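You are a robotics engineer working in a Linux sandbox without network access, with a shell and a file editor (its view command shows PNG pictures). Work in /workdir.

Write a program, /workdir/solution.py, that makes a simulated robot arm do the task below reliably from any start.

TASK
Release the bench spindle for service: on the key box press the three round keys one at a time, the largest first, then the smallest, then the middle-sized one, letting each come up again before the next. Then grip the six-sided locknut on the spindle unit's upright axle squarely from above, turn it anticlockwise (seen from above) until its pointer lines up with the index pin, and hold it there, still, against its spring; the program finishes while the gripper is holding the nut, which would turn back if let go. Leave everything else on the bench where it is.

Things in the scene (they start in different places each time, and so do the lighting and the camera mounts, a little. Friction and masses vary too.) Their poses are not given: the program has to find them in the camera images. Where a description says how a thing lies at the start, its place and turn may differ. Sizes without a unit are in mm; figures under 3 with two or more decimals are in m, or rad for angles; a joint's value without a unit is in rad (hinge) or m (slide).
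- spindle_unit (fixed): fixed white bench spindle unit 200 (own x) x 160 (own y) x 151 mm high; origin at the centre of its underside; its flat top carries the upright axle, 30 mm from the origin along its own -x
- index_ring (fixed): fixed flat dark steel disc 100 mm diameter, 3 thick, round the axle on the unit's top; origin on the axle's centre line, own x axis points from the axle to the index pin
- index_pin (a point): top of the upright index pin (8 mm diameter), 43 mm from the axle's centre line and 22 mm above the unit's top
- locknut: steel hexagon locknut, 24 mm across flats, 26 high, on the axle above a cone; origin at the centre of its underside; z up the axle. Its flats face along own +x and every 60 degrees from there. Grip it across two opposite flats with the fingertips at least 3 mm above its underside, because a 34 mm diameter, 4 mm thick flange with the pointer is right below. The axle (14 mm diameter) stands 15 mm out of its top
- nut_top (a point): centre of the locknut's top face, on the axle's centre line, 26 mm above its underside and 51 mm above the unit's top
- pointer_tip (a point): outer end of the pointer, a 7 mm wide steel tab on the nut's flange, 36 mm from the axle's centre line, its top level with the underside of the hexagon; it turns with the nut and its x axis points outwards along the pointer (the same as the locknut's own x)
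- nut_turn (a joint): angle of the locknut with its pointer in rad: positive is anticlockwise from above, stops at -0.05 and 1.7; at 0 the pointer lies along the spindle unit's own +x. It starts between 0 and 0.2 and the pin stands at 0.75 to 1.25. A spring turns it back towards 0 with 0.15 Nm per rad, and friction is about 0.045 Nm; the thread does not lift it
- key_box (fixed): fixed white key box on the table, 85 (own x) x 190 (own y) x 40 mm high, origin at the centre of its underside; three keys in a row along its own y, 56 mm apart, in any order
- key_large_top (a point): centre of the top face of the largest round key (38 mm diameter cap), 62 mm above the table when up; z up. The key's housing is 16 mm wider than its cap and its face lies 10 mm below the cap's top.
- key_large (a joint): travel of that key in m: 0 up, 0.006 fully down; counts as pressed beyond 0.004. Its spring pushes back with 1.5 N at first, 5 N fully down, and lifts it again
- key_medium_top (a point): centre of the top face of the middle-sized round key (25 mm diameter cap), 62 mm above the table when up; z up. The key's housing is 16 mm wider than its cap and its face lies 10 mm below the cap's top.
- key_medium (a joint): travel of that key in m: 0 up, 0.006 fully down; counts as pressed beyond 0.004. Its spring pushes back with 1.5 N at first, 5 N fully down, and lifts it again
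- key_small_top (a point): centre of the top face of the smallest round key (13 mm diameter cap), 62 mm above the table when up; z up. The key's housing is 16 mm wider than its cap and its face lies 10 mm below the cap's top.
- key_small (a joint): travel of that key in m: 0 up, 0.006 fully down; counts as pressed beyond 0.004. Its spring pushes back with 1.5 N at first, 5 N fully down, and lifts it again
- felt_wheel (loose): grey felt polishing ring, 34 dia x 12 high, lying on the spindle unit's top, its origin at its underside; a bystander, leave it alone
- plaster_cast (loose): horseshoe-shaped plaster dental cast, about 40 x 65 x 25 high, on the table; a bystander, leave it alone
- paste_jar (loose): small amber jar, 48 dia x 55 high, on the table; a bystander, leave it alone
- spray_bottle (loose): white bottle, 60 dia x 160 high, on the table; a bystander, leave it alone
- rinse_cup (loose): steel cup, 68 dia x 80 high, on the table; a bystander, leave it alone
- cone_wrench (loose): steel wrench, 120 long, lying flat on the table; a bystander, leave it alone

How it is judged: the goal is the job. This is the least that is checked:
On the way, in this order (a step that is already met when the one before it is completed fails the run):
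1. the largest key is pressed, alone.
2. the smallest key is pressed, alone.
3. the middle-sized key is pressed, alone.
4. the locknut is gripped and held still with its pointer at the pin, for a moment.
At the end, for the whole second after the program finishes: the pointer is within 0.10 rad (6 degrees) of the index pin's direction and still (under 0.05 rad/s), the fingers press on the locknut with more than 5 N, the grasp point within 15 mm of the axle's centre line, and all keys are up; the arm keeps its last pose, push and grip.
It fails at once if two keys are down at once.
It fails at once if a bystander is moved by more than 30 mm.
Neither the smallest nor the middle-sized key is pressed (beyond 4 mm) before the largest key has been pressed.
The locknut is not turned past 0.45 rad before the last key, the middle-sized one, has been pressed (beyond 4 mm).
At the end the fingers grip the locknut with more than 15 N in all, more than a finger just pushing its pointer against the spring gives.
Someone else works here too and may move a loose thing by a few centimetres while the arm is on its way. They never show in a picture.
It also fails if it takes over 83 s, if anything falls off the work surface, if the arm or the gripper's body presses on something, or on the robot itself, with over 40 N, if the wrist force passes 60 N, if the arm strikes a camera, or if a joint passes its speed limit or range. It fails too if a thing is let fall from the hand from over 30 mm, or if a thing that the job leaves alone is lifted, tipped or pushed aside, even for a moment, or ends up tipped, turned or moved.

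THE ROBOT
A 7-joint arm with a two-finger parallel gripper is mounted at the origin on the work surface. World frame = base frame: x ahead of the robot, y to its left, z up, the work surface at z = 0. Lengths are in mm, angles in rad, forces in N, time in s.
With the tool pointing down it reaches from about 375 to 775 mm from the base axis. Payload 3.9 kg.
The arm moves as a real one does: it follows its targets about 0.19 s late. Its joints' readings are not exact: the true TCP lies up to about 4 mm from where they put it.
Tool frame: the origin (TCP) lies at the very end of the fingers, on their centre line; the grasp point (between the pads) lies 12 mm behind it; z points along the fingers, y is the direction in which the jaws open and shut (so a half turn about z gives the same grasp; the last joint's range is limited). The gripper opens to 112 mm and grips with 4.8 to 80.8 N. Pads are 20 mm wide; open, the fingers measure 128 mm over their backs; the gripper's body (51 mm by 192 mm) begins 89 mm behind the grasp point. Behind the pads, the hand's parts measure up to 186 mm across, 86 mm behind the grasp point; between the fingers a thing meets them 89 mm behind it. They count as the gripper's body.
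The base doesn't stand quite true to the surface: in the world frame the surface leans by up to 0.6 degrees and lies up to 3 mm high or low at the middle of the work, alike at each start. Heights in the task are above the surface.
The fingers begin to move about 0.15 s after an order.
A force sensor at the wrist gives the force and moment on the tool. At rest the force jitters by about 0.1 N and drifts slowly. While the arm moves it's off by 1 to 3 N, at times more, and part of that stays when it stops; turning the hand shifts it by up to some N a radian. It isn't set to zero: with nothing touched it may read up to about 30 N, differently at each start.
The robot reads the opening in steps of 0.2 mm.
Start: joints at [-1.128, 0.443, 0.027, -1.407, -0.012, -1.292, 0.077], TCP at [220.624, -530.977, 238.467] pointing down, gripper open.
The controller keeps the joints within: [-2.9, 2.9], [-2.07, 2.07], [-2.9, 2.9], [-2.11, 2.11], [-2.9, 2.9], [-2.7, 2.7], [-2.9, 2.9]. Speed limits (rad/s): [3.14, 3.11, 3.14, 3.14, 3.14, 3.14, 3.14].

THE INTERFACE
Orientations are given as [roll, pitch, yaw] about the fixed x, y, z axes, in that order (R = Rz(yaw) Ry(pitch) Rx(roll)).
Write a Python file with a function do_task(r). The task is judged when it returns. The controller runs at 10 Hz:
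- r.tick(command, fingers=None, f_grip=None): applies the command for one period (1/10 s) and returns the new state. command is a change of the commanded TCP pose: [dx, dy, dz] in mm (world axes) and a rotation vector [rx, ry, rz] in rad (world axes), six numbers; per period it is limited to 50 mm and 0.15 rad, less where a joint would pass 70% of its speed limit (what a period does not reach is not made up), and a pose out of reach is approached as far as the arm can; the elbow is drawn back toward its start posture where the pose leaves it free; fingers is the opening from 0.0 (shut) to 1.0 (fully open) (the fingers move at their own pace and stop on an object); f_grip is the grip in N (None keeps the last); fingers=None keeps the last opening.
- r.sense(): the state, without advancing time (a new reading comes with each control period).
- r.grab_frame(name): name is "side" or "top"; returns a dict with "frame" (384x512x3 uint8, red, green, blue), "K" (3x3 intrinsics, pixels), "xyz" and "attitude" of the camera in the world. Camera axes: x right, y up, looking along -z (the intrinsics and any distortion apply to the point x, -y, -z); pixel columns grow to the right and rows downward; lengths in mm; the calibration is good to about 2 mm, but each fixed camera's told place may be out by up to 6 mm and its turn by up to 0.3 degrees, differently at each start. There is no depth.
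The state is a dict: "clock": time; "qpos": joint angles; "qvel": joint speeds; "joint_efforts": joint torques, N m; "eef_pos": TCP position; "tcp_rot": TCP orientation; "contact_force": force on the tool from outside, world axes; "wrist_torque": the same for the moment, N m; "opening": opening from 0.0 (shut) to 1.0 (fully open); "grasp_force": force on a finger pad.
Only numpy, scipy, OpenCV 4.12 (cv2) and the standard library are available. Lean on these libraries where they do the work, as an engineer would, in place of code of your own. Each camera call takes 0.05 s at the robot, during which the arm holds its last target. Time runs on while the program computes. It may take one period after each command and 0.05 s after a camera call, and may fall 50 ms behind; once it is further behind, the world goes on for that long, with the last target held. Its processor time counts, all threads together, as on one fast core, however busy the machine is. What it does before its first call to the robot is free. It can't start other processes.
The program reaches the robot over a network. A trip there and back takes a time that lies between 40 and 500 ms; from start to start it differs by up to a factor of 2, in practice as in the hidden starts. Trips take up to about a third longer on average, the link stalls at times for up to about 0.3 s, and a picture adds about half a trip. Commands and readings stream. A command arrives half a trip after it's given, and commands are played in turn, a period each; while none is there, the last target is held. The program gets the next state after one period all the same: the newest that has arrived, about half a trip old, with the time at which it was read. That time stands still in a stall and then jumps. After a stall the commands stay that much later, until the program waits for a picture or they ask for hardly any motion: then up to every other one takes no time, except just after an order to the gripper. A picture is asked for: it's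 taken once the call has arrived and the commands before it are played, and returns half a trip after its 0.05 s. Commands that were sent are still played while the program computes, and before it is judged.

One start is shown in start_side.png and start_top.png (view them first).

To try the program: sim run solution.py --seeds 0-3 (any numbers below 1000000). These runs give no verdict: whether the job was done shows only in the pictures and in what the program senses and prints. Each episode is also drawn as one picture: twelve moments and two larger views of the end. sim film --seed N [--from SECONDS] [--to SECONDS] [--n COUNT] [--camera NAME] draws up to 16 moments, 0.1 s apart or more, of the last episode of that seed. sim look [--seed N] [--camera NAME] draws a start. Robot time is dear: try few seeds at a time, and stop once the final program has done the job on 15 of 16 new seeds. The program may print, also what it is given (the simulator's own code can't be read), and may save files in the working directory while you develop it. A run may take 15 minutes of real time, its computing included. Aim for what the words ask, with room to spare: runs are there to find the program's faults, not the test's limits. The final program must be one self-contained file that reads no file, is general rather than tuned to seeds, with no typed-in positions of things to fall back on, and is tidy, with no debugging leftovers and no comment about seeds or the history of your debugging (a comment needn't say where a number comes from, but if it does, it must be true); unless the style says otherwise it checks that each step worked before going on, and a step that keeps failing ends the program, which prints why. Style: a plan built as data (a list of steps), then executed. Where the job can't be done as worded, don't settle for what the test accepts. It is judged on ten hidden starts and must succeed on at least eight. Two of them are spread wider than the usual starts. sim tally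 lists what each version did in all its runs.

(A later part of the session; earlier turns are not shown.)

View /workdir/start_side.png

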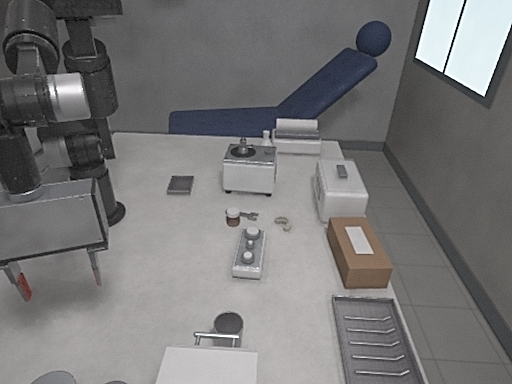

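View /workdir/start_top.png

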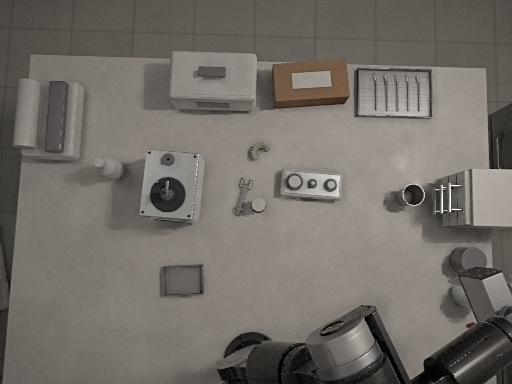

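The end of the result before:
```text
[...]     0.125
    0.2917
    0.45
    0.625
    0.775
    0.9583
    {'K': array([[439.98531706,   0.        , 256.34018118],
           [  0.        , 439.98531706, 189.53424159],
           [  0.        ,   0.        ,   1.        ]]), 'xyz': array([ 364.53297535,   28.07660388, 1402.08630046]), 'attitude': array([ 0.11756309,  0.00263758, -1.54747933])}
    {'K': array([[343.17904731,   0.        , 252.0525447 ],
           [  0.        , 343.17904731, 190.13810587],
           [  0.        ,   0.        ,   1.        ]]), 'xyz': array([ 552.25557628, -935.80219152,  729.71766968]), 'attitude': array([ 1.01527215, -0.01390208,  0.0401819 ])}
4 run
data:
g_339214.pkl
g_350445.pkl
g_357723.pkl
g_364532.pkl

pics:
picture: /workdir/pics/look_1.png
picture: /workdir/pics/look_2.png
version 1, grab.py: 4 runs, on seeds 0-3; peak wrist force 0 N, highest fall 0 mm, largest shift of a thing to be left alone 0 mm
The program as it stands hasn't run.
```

```bash
cd /workdir; for s in 6 7 8 9 10 11; do sim look --seed $s --camera top; done; python3 -c "
import cv2,glob,pickle,numpy as np
for f in sorted(glob.glob('pics/*')): print(f,cv2.imread(f).shape)
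rows=[]
for f in sorted(glob.glob('data/g*')):
    d=pickle.load(open(f,'rb'))
    rows.append(np.hstack([d[c][0]['frame'][...,::-1] for c in ('top','side')]))
    print(np.std(d['top'][0]['frame'].astype(float)-d['top'][1]['frame']))
cv2.imwrite('a.png',np.vstack(rows))
"
```

View /workdir/a.png

```text
picture: /workdir/pics/look_3.png
picture: /workdir/pics/look_4.png
picture: /workdir/pics/look_5.png
picture: /workdir/pics/look_6.png
picture: /workdir/pics/look_7.png
picture: /workdir/pics/look_8.png
pics/look_1.png (384, 512, 3)
pics/look_2.png (384, 512, 3)
pics/look_3.png (384, 512, 3)
pics/look_4.png (384, 512, 3)
pics/look_5.png (384, 512, 3)
pics/look_6.png (384, 512, 3)
pics/look_7.png (384, 512, 3)
pics/look_8.png (384, 512, 3)
2.4139700503445476
2.3513812469952615
2.234387329229595
2.2545835768934093
```

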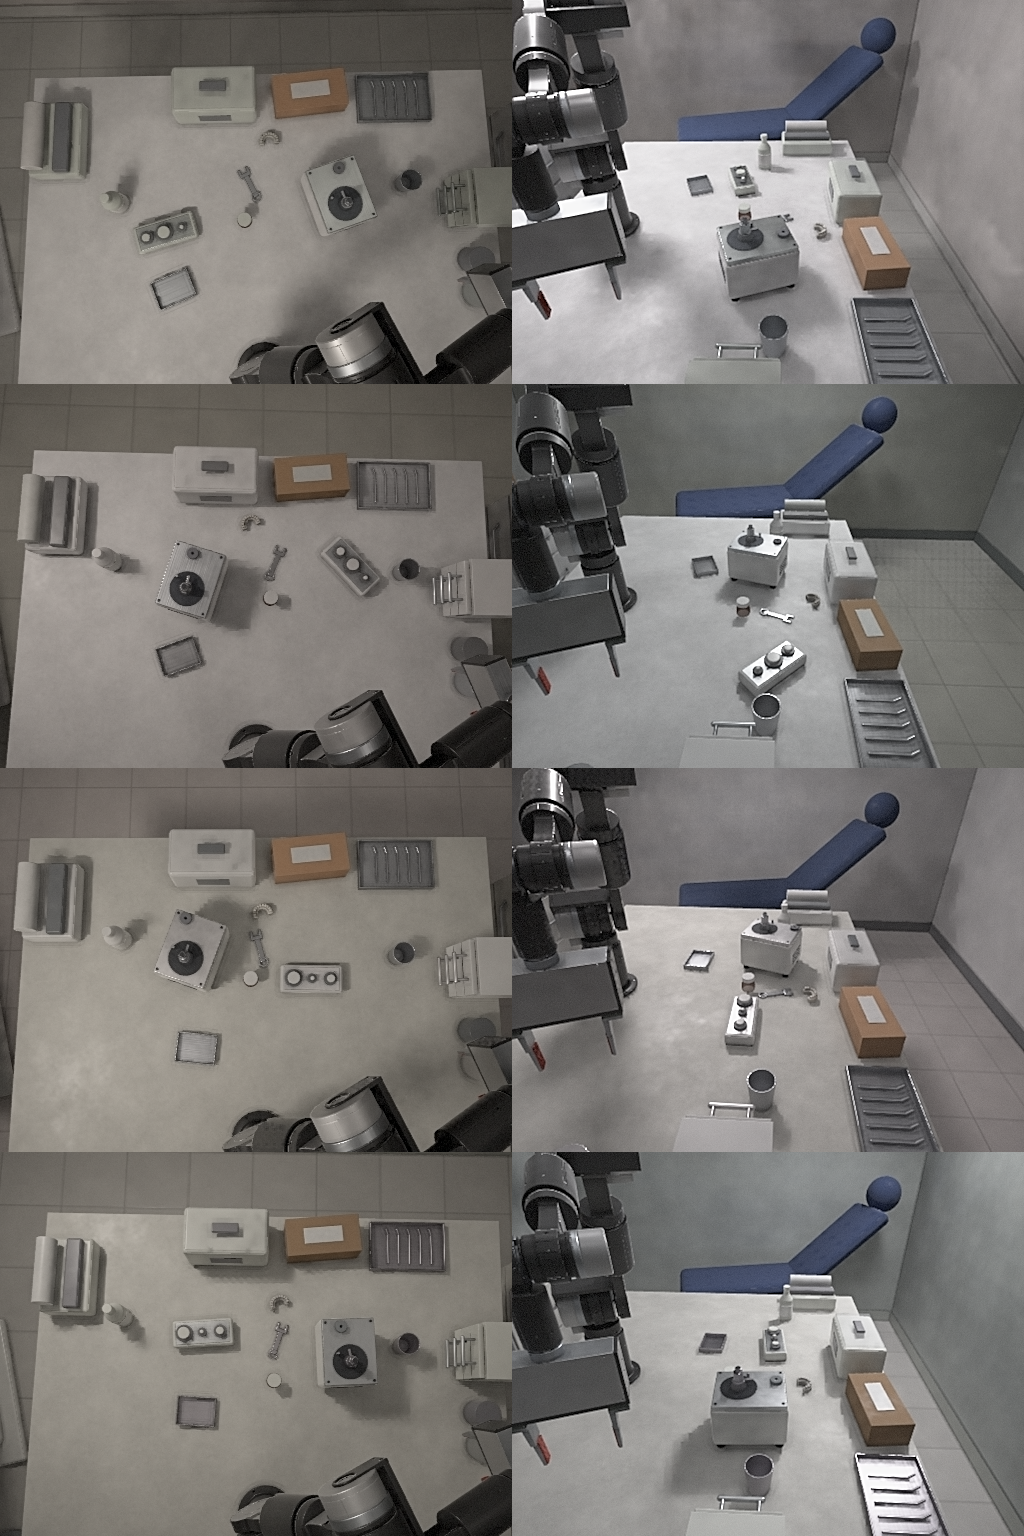

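```bash
cd /workdir; cat > v.py <<'E'
import cv2,glob,pickle,numpy as np
from scipy.spatial.transform import Rotation as Ro
class Cam:
    def __init__(s,fr):
        f=fr[0]; s.K=f['K']; s.p=f['xyz']; s.R=Ro.from_euler('xyz',f['attitude']).as_matrix()@np.diag([1,-1,-1])
        s.img=np.mean([x['frame'] for x in fr],0).astype(np.float32)
    def proj(s,P):
        q=(np.asarray(P)-s.p)@s.R@s.K.T; return q[...,:2]/q[...,2:]
    def back(s,uv,z):
        d=s.R@np.linalg.solve(s.K,[*uv,1]); return s.p+d*(z-s.p[2])/d[2]
    def crop(s,P,h,k):
        u=s.proj(P); M=np.array([[1/k,0,u[0]-h],[0,1/k,u[1]-h]])
        return cv2.warpAffine(s.img,M,(2*h*k,2*h*k),flags=cv2.INTER_CUBIC|cv2.WARP_INVERSE_MAP)[...,::-1]
if __name__=='__main__':
  px=[((345,203),(166,232)),((187,204),(352,181)),((185,190),(311,210)),((353,211),(202,180))]
  rows=[]
  for f,(a,b) in zip(sorted(glob.glob('data/g*')),px):
    d=pickle.load(open(f,'rb')); T=Cam(d['top']); S=Cam(d['side'])
    A=T.back(a,154);B=T.back(b,62); print(A,B)
    rows.append(np.hstack([T.crop(A,25,8)*1.4,S.crop(A+[0,0,15],25,8),T.crop(B,40,5)*1.4,S.crop(B,40,5)]))
  cv2.imwrite('a.png',np.vstack(rows))
E
python3 v.py; python3 -c "
import cv2,numpy as np
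i=[cv2.imread('pics/look_%d.png'%k) for k in range(3,9)]
cv2.imwrite('b.png',np.vstack([np.hstack(i[:3]),np.hstack(i[3:])]))"
```

View /workdir/a.png

View /workdir/b.png

```text
[ 481.07925593 -228.17656792  154.        ] [414.38957159 298.29032091  62.        ]
[487.86226431 207.46409097 154.        ] [ 577.61570698 -289.01083315   62.        ]
[531.23977683 209.44129897 154.        ] [ 481.30015868 -154.17601805   62.        ]
[ 456.80189968 -240.91056869  154.        ] [548.35916573 203.0855059   62.        ]
[ WARN:0@0.327] global loadsave.cpp:1063 imwrite_ Unsupported depth image for selected encoder is fallbacked to CV_8U.
```

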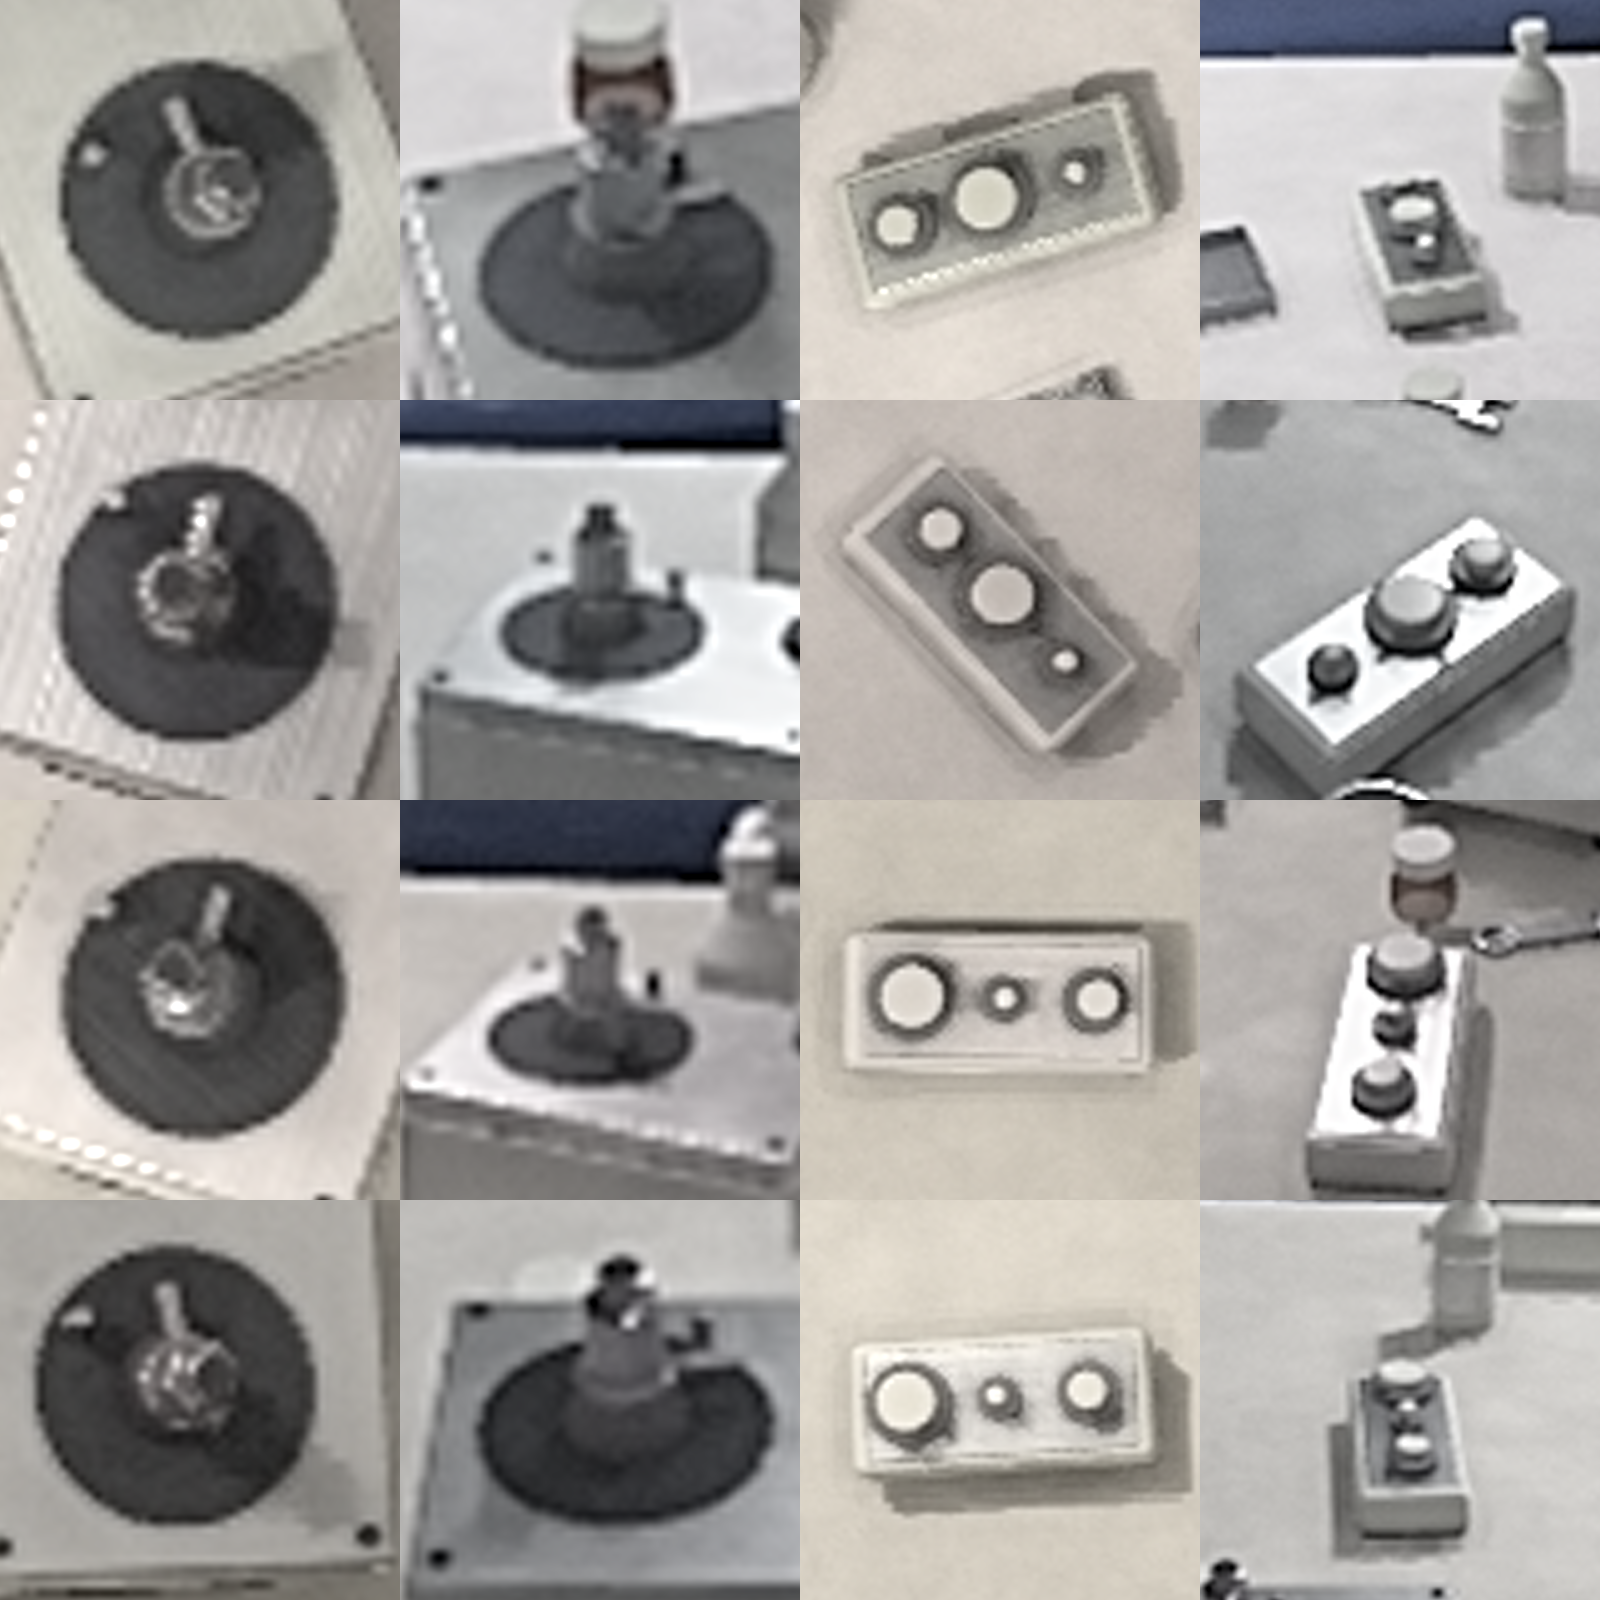

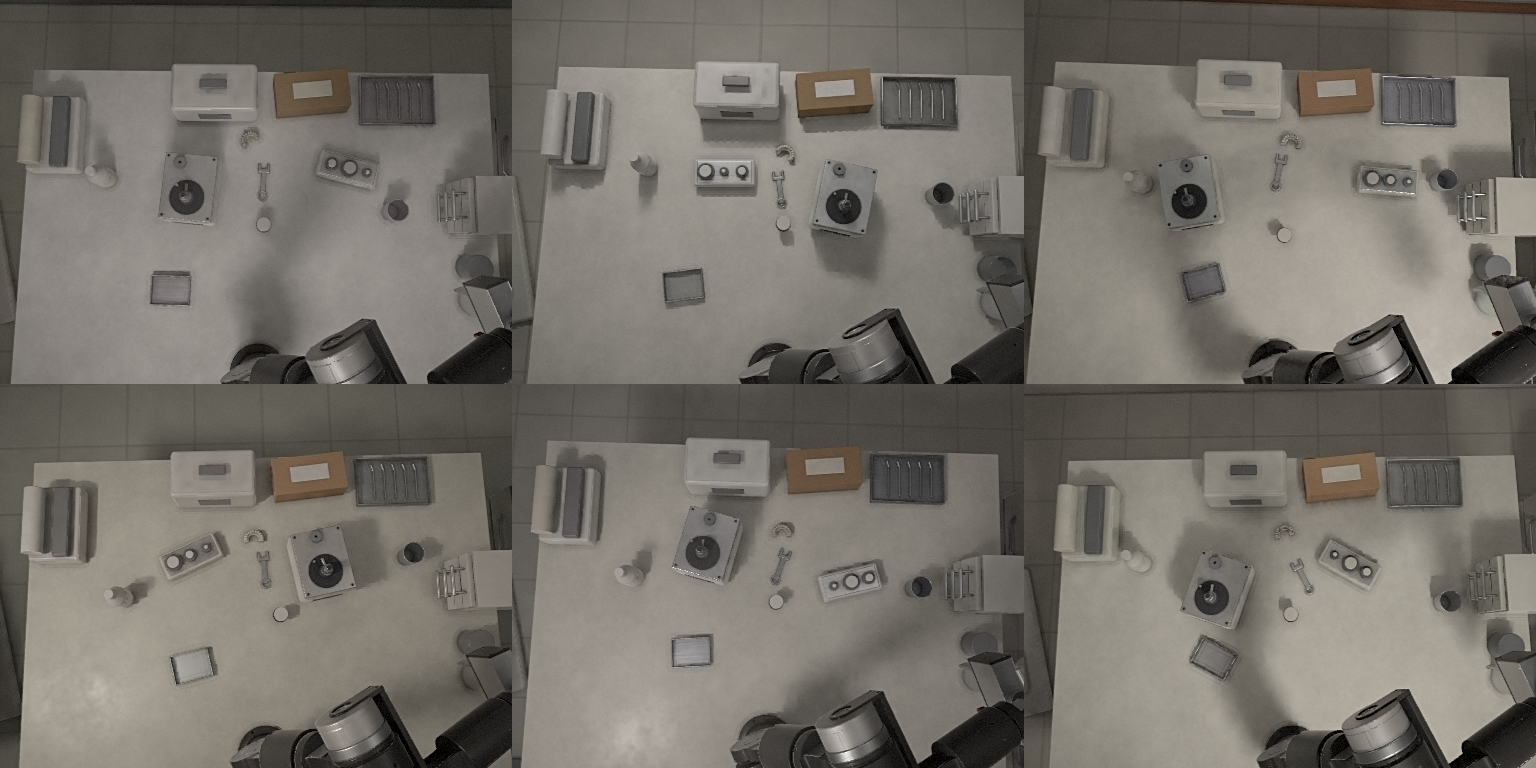

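```bash
cd /workdir; mkdir -p looks; for s in $(seq 100 139); do p=$(sim look --seed $s --camera top | awk '{print $2}'); cp $p looks/$s.png; done; ls looks | wc -l
cat > vision.py <<'E'
import itertools
from dataclasses import dataclass

import cv2
import numpy as np
from scipy import ndimage, optimize
from scipy.spatial.transform import Rotation

# Dimensions from the task description (mm, rad).
KEY_DIAMETER = {"large": 38.0, "medium": 25.0, "small": 13.0}
KEY_PITCH = 56.0
KEY_TOP_Z = 62.0
KEY_TRAVEL = 6.0
KEY_RIM = 8.0
UNIT_TOP_Z = 151.0
RING_Z = UNIT_TOP_Z + 3.0
RING_RADIUS = 50.0
PIN_TOP_Z = UNIT_TOP_Z + 22.0
PIN_ORBIT = 43.0
NUT_BOTTOM_Z = UNIT_TOP_Z + 25.0
NUT_TOP_Z = UNIT_TOP_Z + 51.0
AXLE_TOP_Z = NUT_TOP_Z + 15.0
NUT_FLATS = 24.0
NUT_SPRING = 0.15
TURN_RANGE = (0.55, 1.25)
JAW_SPAN = 112.0
PERIOD = 0.1


class StepFailed(Exception):
    """A step did not achieve its purpose; the message says why."""


def heading(angle):
    """Horizontal unit vector(s) at the given angle(s) from world x."""
    return np.stack([np.cos(angle), np.sin(angle)], axis=-1)


def wrap(angle):
    return (angle + np.pi) % (2 * np.pi) - np.pi


# ---------------------------------------------------------------- vision

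class View:
    """The mean grey picture of several frames, addressed in world coordinates."""

    def __init__(self, shots):
        self.grey = np.mean([s["frame"] for s in shots], axis=(0, 3)).astype(np.float32)
        shot = shots[0]
        axes = Rotation.from_euler("xyz", shot["attitude"]).as_matrix() * [1, -1, -1]
        self.projection = shot["K"] @ axes.T @ np.c_[np.eye(3), -np.asarray(shot["xyz"])]

    def homography(self, z):
        return self.projection @ np.array([[1, 0, 0], [0, 1, 0], [0, 0, z], [0, 0, 1]])

    def sample(self, xy, z):
        """Brightness at the points xy (..., 2) of the level plane at height z."""
        uv = cv2.perspectiveTransform(xy.reshape(-1, 1, 2), self.homography(z))[:, 0]
        values = ndimage.map_coordinates(self.grey, uv.T[::-1], order=1, mode="nearest")
        return values.reshape(xy.shape[:-1])

    def behind(self, xy, z, z_behind):
        """Where the lines of sight through (xy, z) meet the plane at z_behind."""
        transfer = np.linalg.solve(self.homography(z_behind), self.homography(z))
        return cv2.perspectiveTransform(xy.reshape(-1, 1, 2), transfer).reshape(xy.shape)

    def find_round(self, z, bands, count):
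        """The best (xy, correlation) matches, within the arm's reach, of a pattern of
        concentric bands (outer radius, brightness) lying at height z."""
        step, corner, size = 1.5, np.array([230.0, -620.0]), (420, 830)
        grid = np.array([[step, 0, corner[0]], [0, step, corner[1]], [0, 0, 1]])
        plan = cv2.warpPerspective(self.grey, self.homography(z) @ grid, size,
                                   flags=cv2.INTER_CUBIC | cv2.WARP_INVERSE_MAP,
                                   borderMode=cv2.BORDER_REPLICATE)
        half = int(bands[-1][0] / step)
        radius = step * np.hypot(*np.mgrid[-half:half + 1, -half:half + 1])
        pattern = np.select([radius <= r for r, _ in bands], [b for _, b in bands], bands[-1][1])
        pattern = ndimage.gaussian_filter(pattern.astype(np.float32), 0.8)
        mask = (radius <= bands[-1][0]).astype(np.float32)
        score = cv2.matchTemplate(plan - plan.mean(), pattern, cv2.TM_CCOEFF_NORMED, mask=mask)
        score = np.nan_to_num(score, posinf=0.0, neginf=0.0)
        rows, cols = np.nonzero(score == ndimage.maximum_filter(score, 11))
        best = np.argsort(-score[rows, cols])[:count]
        return [(corner + step * (np.array([cols[i], rows[i]]) + half), score[rows[i], cols[i]])
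                for i in best]

    def fit_circle(self, centre, z, radius, polarity):
        """Refined centre of a round edge; polarity is +1 if it is brighter outside, else -1."""
        rays = heading(np.linspace(0, 2 * np.pi, 90, endpoint=False))
        radii = radius + np.arange(-5.0, 5.01, 0.1)
        for _ in range(2):
            profiles = self.sample(centre + rays[:, None] * radii[:, None], z)
            slope = polarity * ndimage.gaussian_filter1d(profiles, 10, axis=1, order=1)
            edge = centre + rays * radii[slope.argmax(axis=1), None]
            centre = optimize.least_squares(
                lambda p: np.linalg.norm(edge - p[:2], axis=1) - p[2],
                [*centre, radius], loss="cauchy", f_scale=0.5).x[:2]
        return centre


def find_keys(view):
    """Centres of the three bright caps in dark housings that form an evenly spaced row."""
    candidates = [view.find_round(KEY_TOP_Z, [(d / 2, 1.0), (d / 2 + KEY_RIM - 2, 0.0)], 15)
                  for d in KEY_DIAMETER.values()]
    best, best_score = None, 0.6
    for trio in itertools.product(*candidates):
        score = sum(s for _, s in trio) / 3
        if score > best_score:
            places = [xy for xy, _ in trio]
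            gaps = sorted(np.linalg.norm(a - b) for a, b in itertools.combinations(places, 2))
            if np.allclose(gaps, KEY_PITCH * np.array([1, 1, 2]), atol=5.0):
                best, best_score = places, score
    if best is None:
        raise StepFailed("no row of three keys is in view")
    DBG['keys']=best_score
    return {name: view.fit_circle(xy, KEY_TOP_Z, d / 2, -1)
            for (name, d), xy in zip(KEY_DIAMETER.items(), best)}


def find_axle(view):
    """Centre of the dark index ring."""
    bands = [(20.0, 0.25), (RING_RADIUS, 0.0), (RING_RADIUS + 12, 1.0)]
    (xy, score), o = view.find_round(RING_Z, bands, 2)
    DBG['ring']=score;DBG['ring2']=o[1]
    if score < 0.7:
        raise StepFailed("the index ring is not in view")
    return view.fit_circle(xy, RING_Z, RING_RADIUS, +1)


def find_pointer_and_pin(view, axle):
    """World directions from the axle to the pointer and to the pin, which both stand out
    bright against the ring."""
    angles = np.linspace(-np.pi, np.pi, 720, endpoint=False)
    outward, across = heading(angles)[:, None], heading(angles + np.pi / 2)[:, None]
    radii = np.arange(0.0, RING_RADIUS + 15, 0.25)
    bare_ring = np.median(view.sample(axle + outward[::4] * radii[:, None], RING_Z), axis=0)

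    def contrast(patch, z):
        """For each direction, how much brighter the patch is than what lies behind it."""
        xy = axle + outward * patch[:, :1] + across * patch[:, 1:]
        distance = np.linalg.norm(view.behind(xy, z, RING_Z) - axle, axis=-1)
        excess = (view.sample(xy, z) - np.interp(distance, radii, bare_ring)).mean(axis=1)
        return excess - ndimage.median_filter(excess, 121, mode="wrap")

    tab = np.mgrid[23:35.1:1, -3:3.1:1].reshape(2, -1).T
    disc = np.mgrid[-3:3.1:1, -3:3.1:1].reshape(2, -1).T
    disc = disc[np.linalg.norm(disc, axis=1) < 3.5]
    pointer = contrast(tab, NUT_BOTTOM_Z)
    pin = contrast(disc + [PIN_ORBIT, 0], PIN_TOP_Z)

    turn = wrap(angles[None, :] - angles[:, None])
    possible = (turn > TURN_RANGE[0] - 0.1) & (turn < TURN_RANGE[1] + 0.1)
    joint = np.outer(pointer.clip(0), pin.clip(0)) * possible
    i, j = np.unravel_index(joint.argmax(), joint.shape)
    far=(abs(wrap(angles-angles[i]))>.3)&(abs(wrap(angles-angles[j]))>.3)
    DBG.update(ptr=pointer[i],ptr2=pointer[far].max(),pin=pin[j],pin2=pin[far].max())
    if min(pointer[i], pin[j]) < 6.0:
        raise StepFailed("the pointer and the pin cannot both be made out")
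    return angles[i], angles[i] + turn[i, j]
DBG={}
E
cat > tv.py <<'E'
from vision import *
import glob,pickle,time,sys
S=[(f,pickle.load(open(f,'rb'))['top']) for f in sorted(glob.glob('data/g*'))]
K=S[0][1][0]['K']
for f in sorted(glob.glob('looks/*')): S.append((f,[dict(frame=cv2.imread(f),K=K,xyz=np.array([352,28,1392.]),attitude=[.138,-.006,-1.57])]))
T=[];T2=[]
for f,sh in S:
    t=time.process_time();v=View(sh)
    try:
        k=find_keys(v);a=find_axle(v);p,q=find_pointer_and_pin(v,a)
    except StepFailed as e: print(f,e,DBG);continue
    print(f[-12:],a.round(),k['small'].round(),'%.2f %.2f t%.2f'%(p,q-p,time.process_time()-t),' '.join('%s %.2f'%x for x in DBG.items()))
    g=np.mgrid[60:-60:200j,60:-60:200j].transpose(1,2,0)
    im=cv2.cvtColor((v.sample(a+g,174.)*1.6).clip(0,255).astype(np.uint8),8)
    for an,r0,c in((p,39,(0,255,0)),(q,50,(0,0,255))):
        cv2.line(im,*[tuple((16*(99.5-heading(an)[::-1]*r*199/120)).astype(int).tolist()) for r in(r0,60)],c,1,cv2.LINE_AA,4)
    T.append(im)
    m=np.mean(list(k.values()),0)
    im=cv2.cvtColor((v.sample(m+g*1.66,62.)*1.3).clip(0,255).astype(np.uint8),8)
    for n,x in k.items(): cv2.circle(im,tuple((16*(99.5-(x-m)[::-1])).astype(int).tolist()),int(8*KEY_DIAMETER[n]),(0,0,255),1,cv2.LINE_AA,4)
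    T2.append(im)
for n,T in(('a',T),('b',T2)):
    T+=[T[0]*0]*(-len(T)%8)
    cv2.imwrite(n+'.png',np.vstack([np.hstack(T[i:i+8]) for i in range(0,len(T),8)]))
E
python3 tv.py
```

View /workdir/a.png

View /workdir/b.png

```text
40
g_339214.pkl [ 481. -228.] [431. 253.] 0.38 0.86 t0.28 keys 0.93 ring 0.94 ring2 0.54 ptr 49.47 ptr2 1.37 pin 46.10 pin2 3.96
g_350445.pkl [487. 209.] [ 541. -329.] -0.16 0.84 t0.25 keys 0.95 ring 0.90 ring2 0.55 ptr 76.85 ptr2 2.42 pin 55.16 pin2 4.74
g_357723.pkl [532. 208.] [ 483. -157.] -0.25 1.10 t0.25 keys 0.96 ring 0.94 ring2 0.53 ptr 46.56 ptr2 2.09 pin 44.32 pin2 3.65
g_364532.pkl [ 462. -232.] [552. 206.] 0.24 0.79 t0.25 keys 0.88 ring 0.93 ring2 0.56 ptr 50.93 ptr2 3.14 pin 51.32 pin2 3.60
ooks/100.png [543. 256.] [ 589. -238.] -0.24 1.03 t0.25 keys 0.96 ring 0.94 ring2 0.52 ptr 16.93 ptr2 1.59 pin 30.22 pin2 3.90
ooks/101.png [ 500. -196.] [525. 135.] 0.07 0.99 t0.25 keys 0.96 ring 0.90 ring2 0.57 ptr 68.24 ptr2 1.63 pin 99.16 pin2 2.79
looks/102.png no row of three keys is in view {'keys': np.float32(0.9598138), 'ring': np.float32(0.9032546), 'ring2': np.float32(0.5680035), 'ptr': np.float64(68.23966962541986), 'ptr2': np.float64(1.6343083862067052), 'pin': np.float64(99.16167080354343), 'pin2': np.float64(2.7915360231191046)}
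ooks/103.png [ 578. -257.] [542. 124.] 0.27 0.99 t0.24 keys 0.96 ring 0.90 ring2 0.51 ptr 64.31 ptr2 1.40 pin 88.38 pin2 5.64
ooks/104.png [554. 262.] [ 579. -143.] -0.10 0.95 t0.25 keys 0.95 ring 0.94 ring2 0.58 ptr 46.46 ptr2 2.02 pin 33.82 pin2 4.73
ooks/105.png [531. 261.] [ 419. -292.] 0.12 0.70 t0.25 keys 0.95 ring 0.89 ring2 0.58 ptr 53.92 ptr2 0.96 pin 26.35 pin2 4.49
ooks/106.png [ 572. -256.] [646.  88.] 0.24 1.00 t0.25 keys 0.95 ring 0.91 ring2 0.55 ptr 72.90 ptr2 5.48 pin 56.95 pin2 3.70
ooks/107.png [538. 227.] [ 481. -267.] 0.21 0.75 t0.25 keys 0.94 ring 0.93 ring2 0.49 ptr 38.85 ptr2 1.45 pin 43.53 pin2 2.08
ooks/108.png [538. 230.] [ 495. -321.] 0.03 0.79 t0.25 keys 0.95 ring 0.93 ring2 0.58 ptr 65.73 ptr2 2.20 pin 38.10 pin2 2.96
ooks/109.png [ 523. -233.] [449. 337.] -0.17 1.11 t0.23 keys 0.96 ring 0.93 ring2 0.59 ptr 65.93 ptr2 2.08 pin 69.92 pin2 5.24
ooks/110.png [ 469. -199.] [609. 121.] 0.12 0.65 t0.23 keys 0.95 ring 0.91 ring2 0.50 ptr 67.10 ptr2 9.75 pin 69.92 pin2 5.15
ooks/111.png [455. 188.] [ 535. -414.] 0.13 0.79 t0.22 keys 0.93 ring 0.92 ring2 0.51 ptr 51.41 ptr2 2.07 pin 37.42 pin2 3.21
ooks/112.png [479. 270.] [ 562. -215.] -0.18 1.06 t0.23 keys 0.95 ring 0.91 ring2 0.55 ptr 60.24 ptr2 1.67 pin 44.47 pin2 2.35
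ooks/113.png [451. 164.] [ 501. -315.] 0.17 0.82 t0.23 keys 0.94 ring 0.94 ring2 0.52 ptr 28.35 ptr2 1.16 pin 39.53 pin2 3.51
ooks/114.png [ 531. -218.] [475. 102.] 0.15 1.02 t0.23 keys 0.94 ring 0.85 ring2 0.57 ptr 68.28 ptr2 2.75 pin 65.36 pin2 3.58
ooks/115.png [ 474. -270.] [568. 171.] 0.26 0.96 t0.24 keys 0.93 ring 0.91 ring2 0.56 ptr 41.81 ptr2 1.21 pin 40.75 pin2 3.38
ooks/116.png [473. 256.] [ 643. -193.] 0.40 1.20 t0.23 keys 0.97 ring 0.93 ring2 0.57 ptr 40.70 ptr2 1.93 pin 43.63 pin2 5.12
ooks/117.png [537. 182.] [ 493. -268.] -0.06 0.72 t0.23 keys 0.88 ring 0.91 ring2 0.49 ptr 60.26 ptr2 2.71 pin 50.02 pin2 3.67
ooks/118.png [ 538. -280.] [670. 211.] 0.03 0.91 t0.25 keys 0.95 ring 0.92 ring2 0.61 ptr 49.18 ptr2 1.69 pin 42.13 pin2 3.63
ooks/119.png [566. 239.] [ 538. -322.] -0.20 0.84 t0.24 keys 0.95 ring 0.95 ring2 0.59 ptr 55.97 ptr2 2.95 pin 36.93 pin2 2.22
ooks/120.png [546. 180.] [ 583. -106.] 0.24 0.82 t0.24 keys 0.91 ring 0.95 ring2 0.53 ptr 43.82 ptr2 1.93 pin 48.22 pin2 4.70
ooks/121.png [504. 207.] [ 602. -301.] 0.11 1.17 t0.24 keys 0.95 ring 0.93 ring2 0.57 ptr 45.97 ptr2 2.25 pin 42.27 pin2 3.35
ooks/122.png [556. 186.] [ 595. -201.] -0.01 0.90 t0.25 keys 0.94 ring 0.92 ring2 0.55 ptr 43.03 ptr2 1.94 pin 33.27 pin2 4.33
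ooks/123.png [ 473. -171.] [636. 252.] -0.10 1.05 t0.26 keys 0.82 ring 0.94 ring2 0.55 ptr 50.06 ptr2 1.03 pin 52.82 pin2 6.44
ooks/124.png [ 529. -196.] [463. 397.] 0.19 1.26 t0.26 keys 0.96 ring 0.90 ring2 0.54 ptr 62.77 ptr2 4.75 pin 69.08 pin2 5.47
ooks/125.png [561. 221.] [ 541. -212.] -0.07 0.75 t0.25 keys 0.97 ring 0.90 ring2 0.58 ptr 50.31 ptr2 1.54 pin 53.89 pin2 4.48
ooks/126.png [465. 253.] [ 462. -174.] 0.45 0.72 t0.25 keys 0.92 ring 0.92 ring2 0.57 ptr 58.49 ptr2 1.84 pin 47.97 pin2 2.20
ooks/127.png [446. 194.] [599. -62.] 0.33 1.16 t0.25 keys 0.92 ring 0.90 ring2 0.56 ptr 54.19 ptr2 2.73 pin 50.89 pin2 3.44
ooks/128.png [ 478. -199.] [612. 207.] 0.07 1.05 t0.25 keys 0.95 ring 0.94 ring2 0.50 ptr 19.68 ptr2 1.34 pin 46.01 pin2 7.73
ooks/129.png [ 535. -217.] [460. 135.] 0.49 0.61 t0.24 keys 0.95 ring 0.94 ring2 0.59 ptr 31.24 ptr2 1.57 pin 57.08 pin2 3.55
ooks/130.png [ 520. -204.] [558. 202.] 0.08 0.94 t0.24 keys 0.90 ring 0.88 ring2 0.50 ptr 69.18 ptr2 2.21 pin 65.13 pin2 5.10
ooks/131.png [545. 226.] [ 528. -164.] -0.12 1.00 t0.24 keys 0.93 ring 0.91 ring2 0.55 ptr 47.38 ptr2 1.71 pin 34.95 pin2 3.30
ooks/132.png [ 538. -223.] [538. 208.] 0.45 0.70 t0.24 keys 0.85 ring 0.94 ring2 0.56 ptr 59.89 ptr2 2.02 pin 54.22 pin2 4.60
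ooks/133.png [543. 201.] [ 497. -221.] 0.31 0.65 t0.23 keys 0.96 ring 0.85 ring2 0.51 ptr 46.83 ptr2 3.10 pin 36.11 pin2 2.10
ooks/134.png [ 487. -185.] [631. 226.] 0.38 0.59 t0.25 keys 0.95 ring 0.92 ring2 0.57 ptr 58.59 ptr2 1.35 pin 60.43 pin2 7.00
ooks/135.png [504. 194.] [ 491. -190.] 0.45 0.72 t0.26 keys 0.95 ring 0.93 ring2 0.53 ptr 47.68 ptr2 1.74 pin 38.73 pin2 2.86
ooks/136.png [479. 186.] [ 681. -125.] -0.03 0.79 t0.28 keys 0.96 ring 0.94 ring2 0.52 ptr 29.96 ptr2 2.42 pin 56.57 pin2 2.30
ooks/137.png [563. 183.] [ 656. -165.] 0.15 1.08 t0.27 keys 0.90 ring 0.92 ring2 0.57 ptr 68.63 ptr2 5.32 pin 60.13 pin2 6.22
ooks/138.png [516. 253.] [ 621. -334.] 0.42 0.76 t0.25 keys 0.96 ring 0.91 ring2 0.54 ptr 40.20 ptr2 1.03 pin 36.13 pin2 4.73
ooks/139.png [502. 238.] [ 485. -329.] -0.30 0.80 t0.25 keys 0.93 ring 0.94 ring2 0.56 ptr 37.57 ptr2 1.13 pin 27.77 pin2 2.47
```

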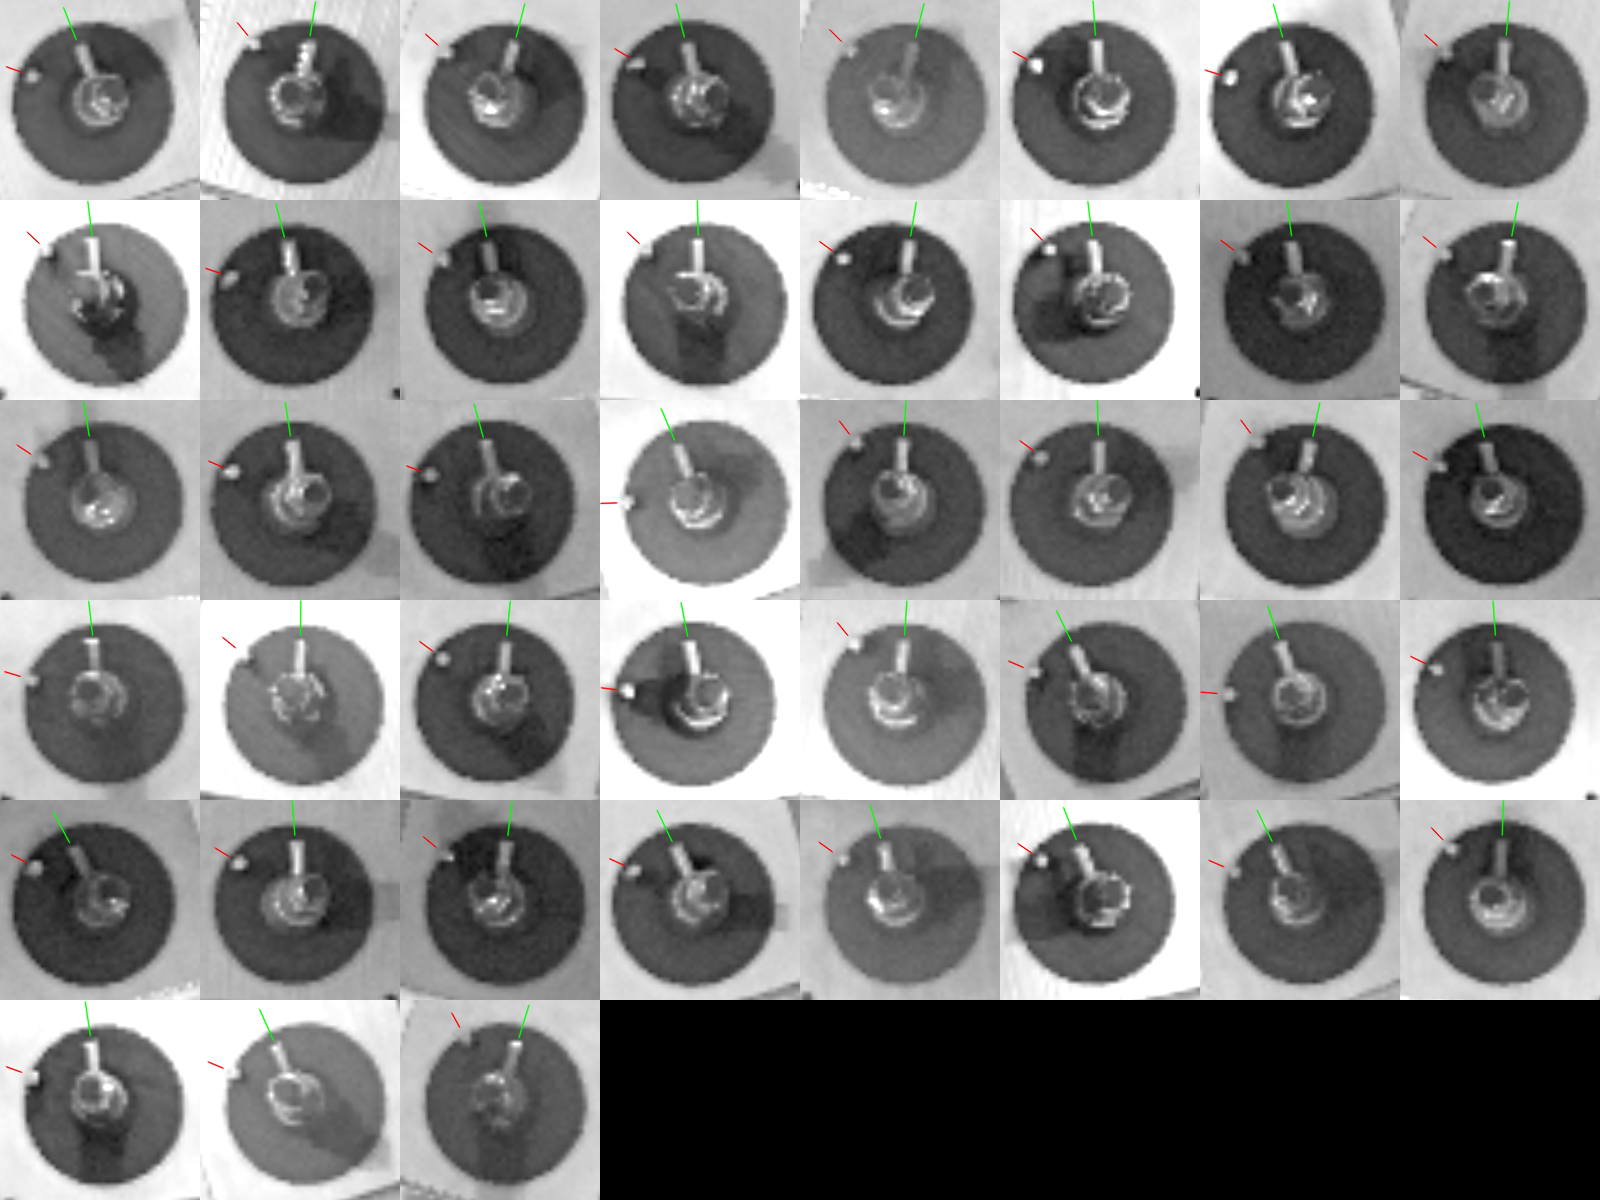

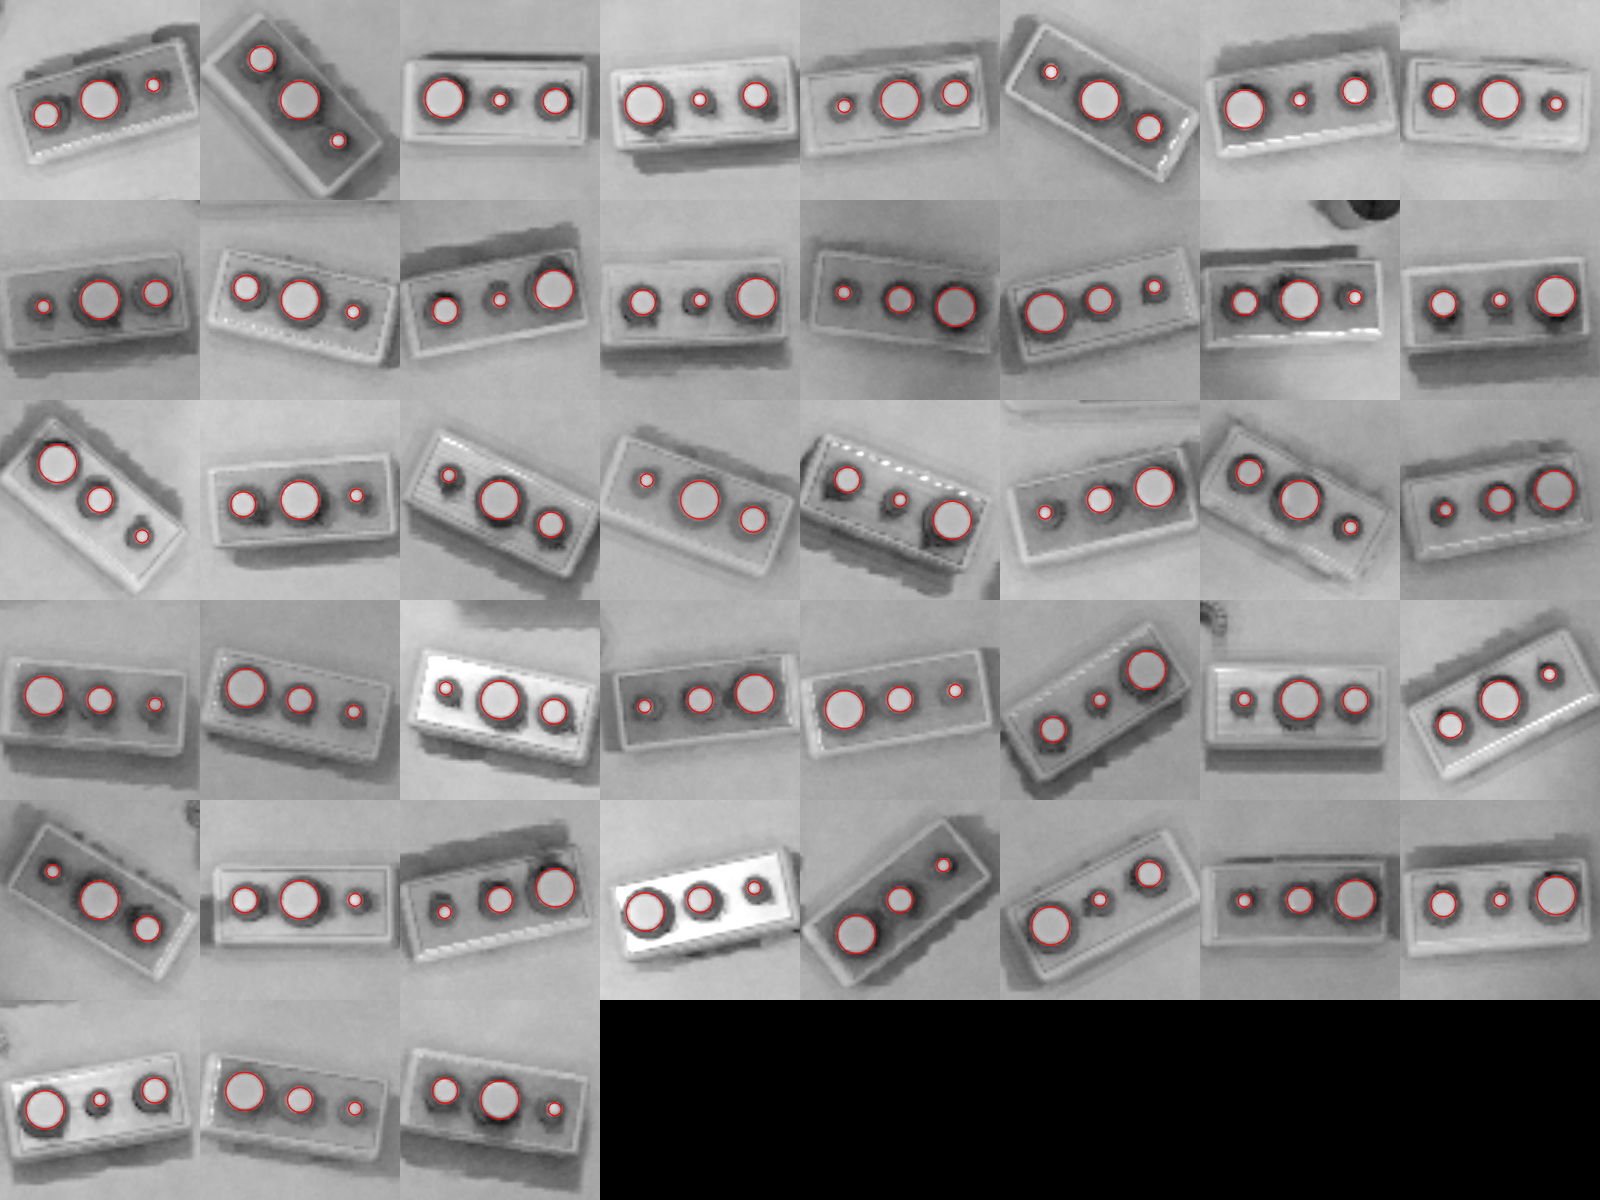

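```bash
cd /workdir; cat > t2.py <<'E'
from vision import *
import pickle,glob
K=pickle.load(open(glob.glob('data/g*')[0],'rb'))['top'][0]['K']
im=cv2.imread('looks/102.png')
v=View([dict(frame=im,K=K,xyz=np.array([352,28,1392.]),attitude=[.138,-.006,-1.57])])
for d in KEY_DIAMETER.values():
    print(d,[(x.tolist(),round(float(s),2)) for x,s in v.find_round(62.,[(d/2,1),(d/2+6,0)],15)])
cv2.imwrite('a.png',cv2.resize(im,None,fx=3,fy=3,interpolation=cv2.INTER_CUBIC))
E
python3 t2.py
```

View /workdir/a.png

```text
38.0 [([464.0, -219.5], 0.88), ([413.0, -0.5], 0.71), ([506.0, 482.5], 0.67), ([341.0, -488.0], 0.62), ([602.0, 569.5], 0.62), ([722.0, -450.5], 0.6), ([330.5, 181.0], 0.59), ([686.0, -489.5], 0.58), ([468.5, 265.0], 0.58), ([386.0, -458.0], 0.58), ([623.0, -530.0], 0.57), ([326.0, 521.5], 0.57), ([636.5, -525.5], 0.57), ([609.5, -527.0], 0.56), ([626.0, -188.0], 0.56)]
25.0 [([462.5, -275.0], 0.77), ([506.0, 521.5], 0.73), ([503.0, 484.0], 0.72), ([627.5, -357.5], 0.71), ([470.0, 257.5], 0.68), ([483.5, -342.5], 0.67), ([434.0, -192.5], 0.67), ([702.5, -281.0], 0.66), ([438.5, -341.0], 0.66), ([539.0, -362.0], 0.65), ([485.0, -251.0], 0.64), ([662.0, 520.0], 0.64), ([636.5, -329.0], 0.63), ([564.5, -47.0], 0.63), ([440.0, -249.5], 0.62)]
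13.0 [([695.0, 61.0], 0.82), ([545.0, -363.5], 0.76), ([624.5, -357.5], 0.75), ([660.5, -435.5], 0.75), ([704.0, -279.5], 0.73), ([357.5, 52.0], 0.72), ([593.0, -131.0], 0.72), ([638.0, -183.5], 0.71), ([297.5, -192.5], 0.7), ([539.0, 251.5], 0.7), ([282.5, 485.5], 0.7), ([267.5, 607.0], 0.69), ([264.5, -270.5], 0.68), ([377.0, 83.5], 0.68), ([812.0, 428.5], 0.67)]
```

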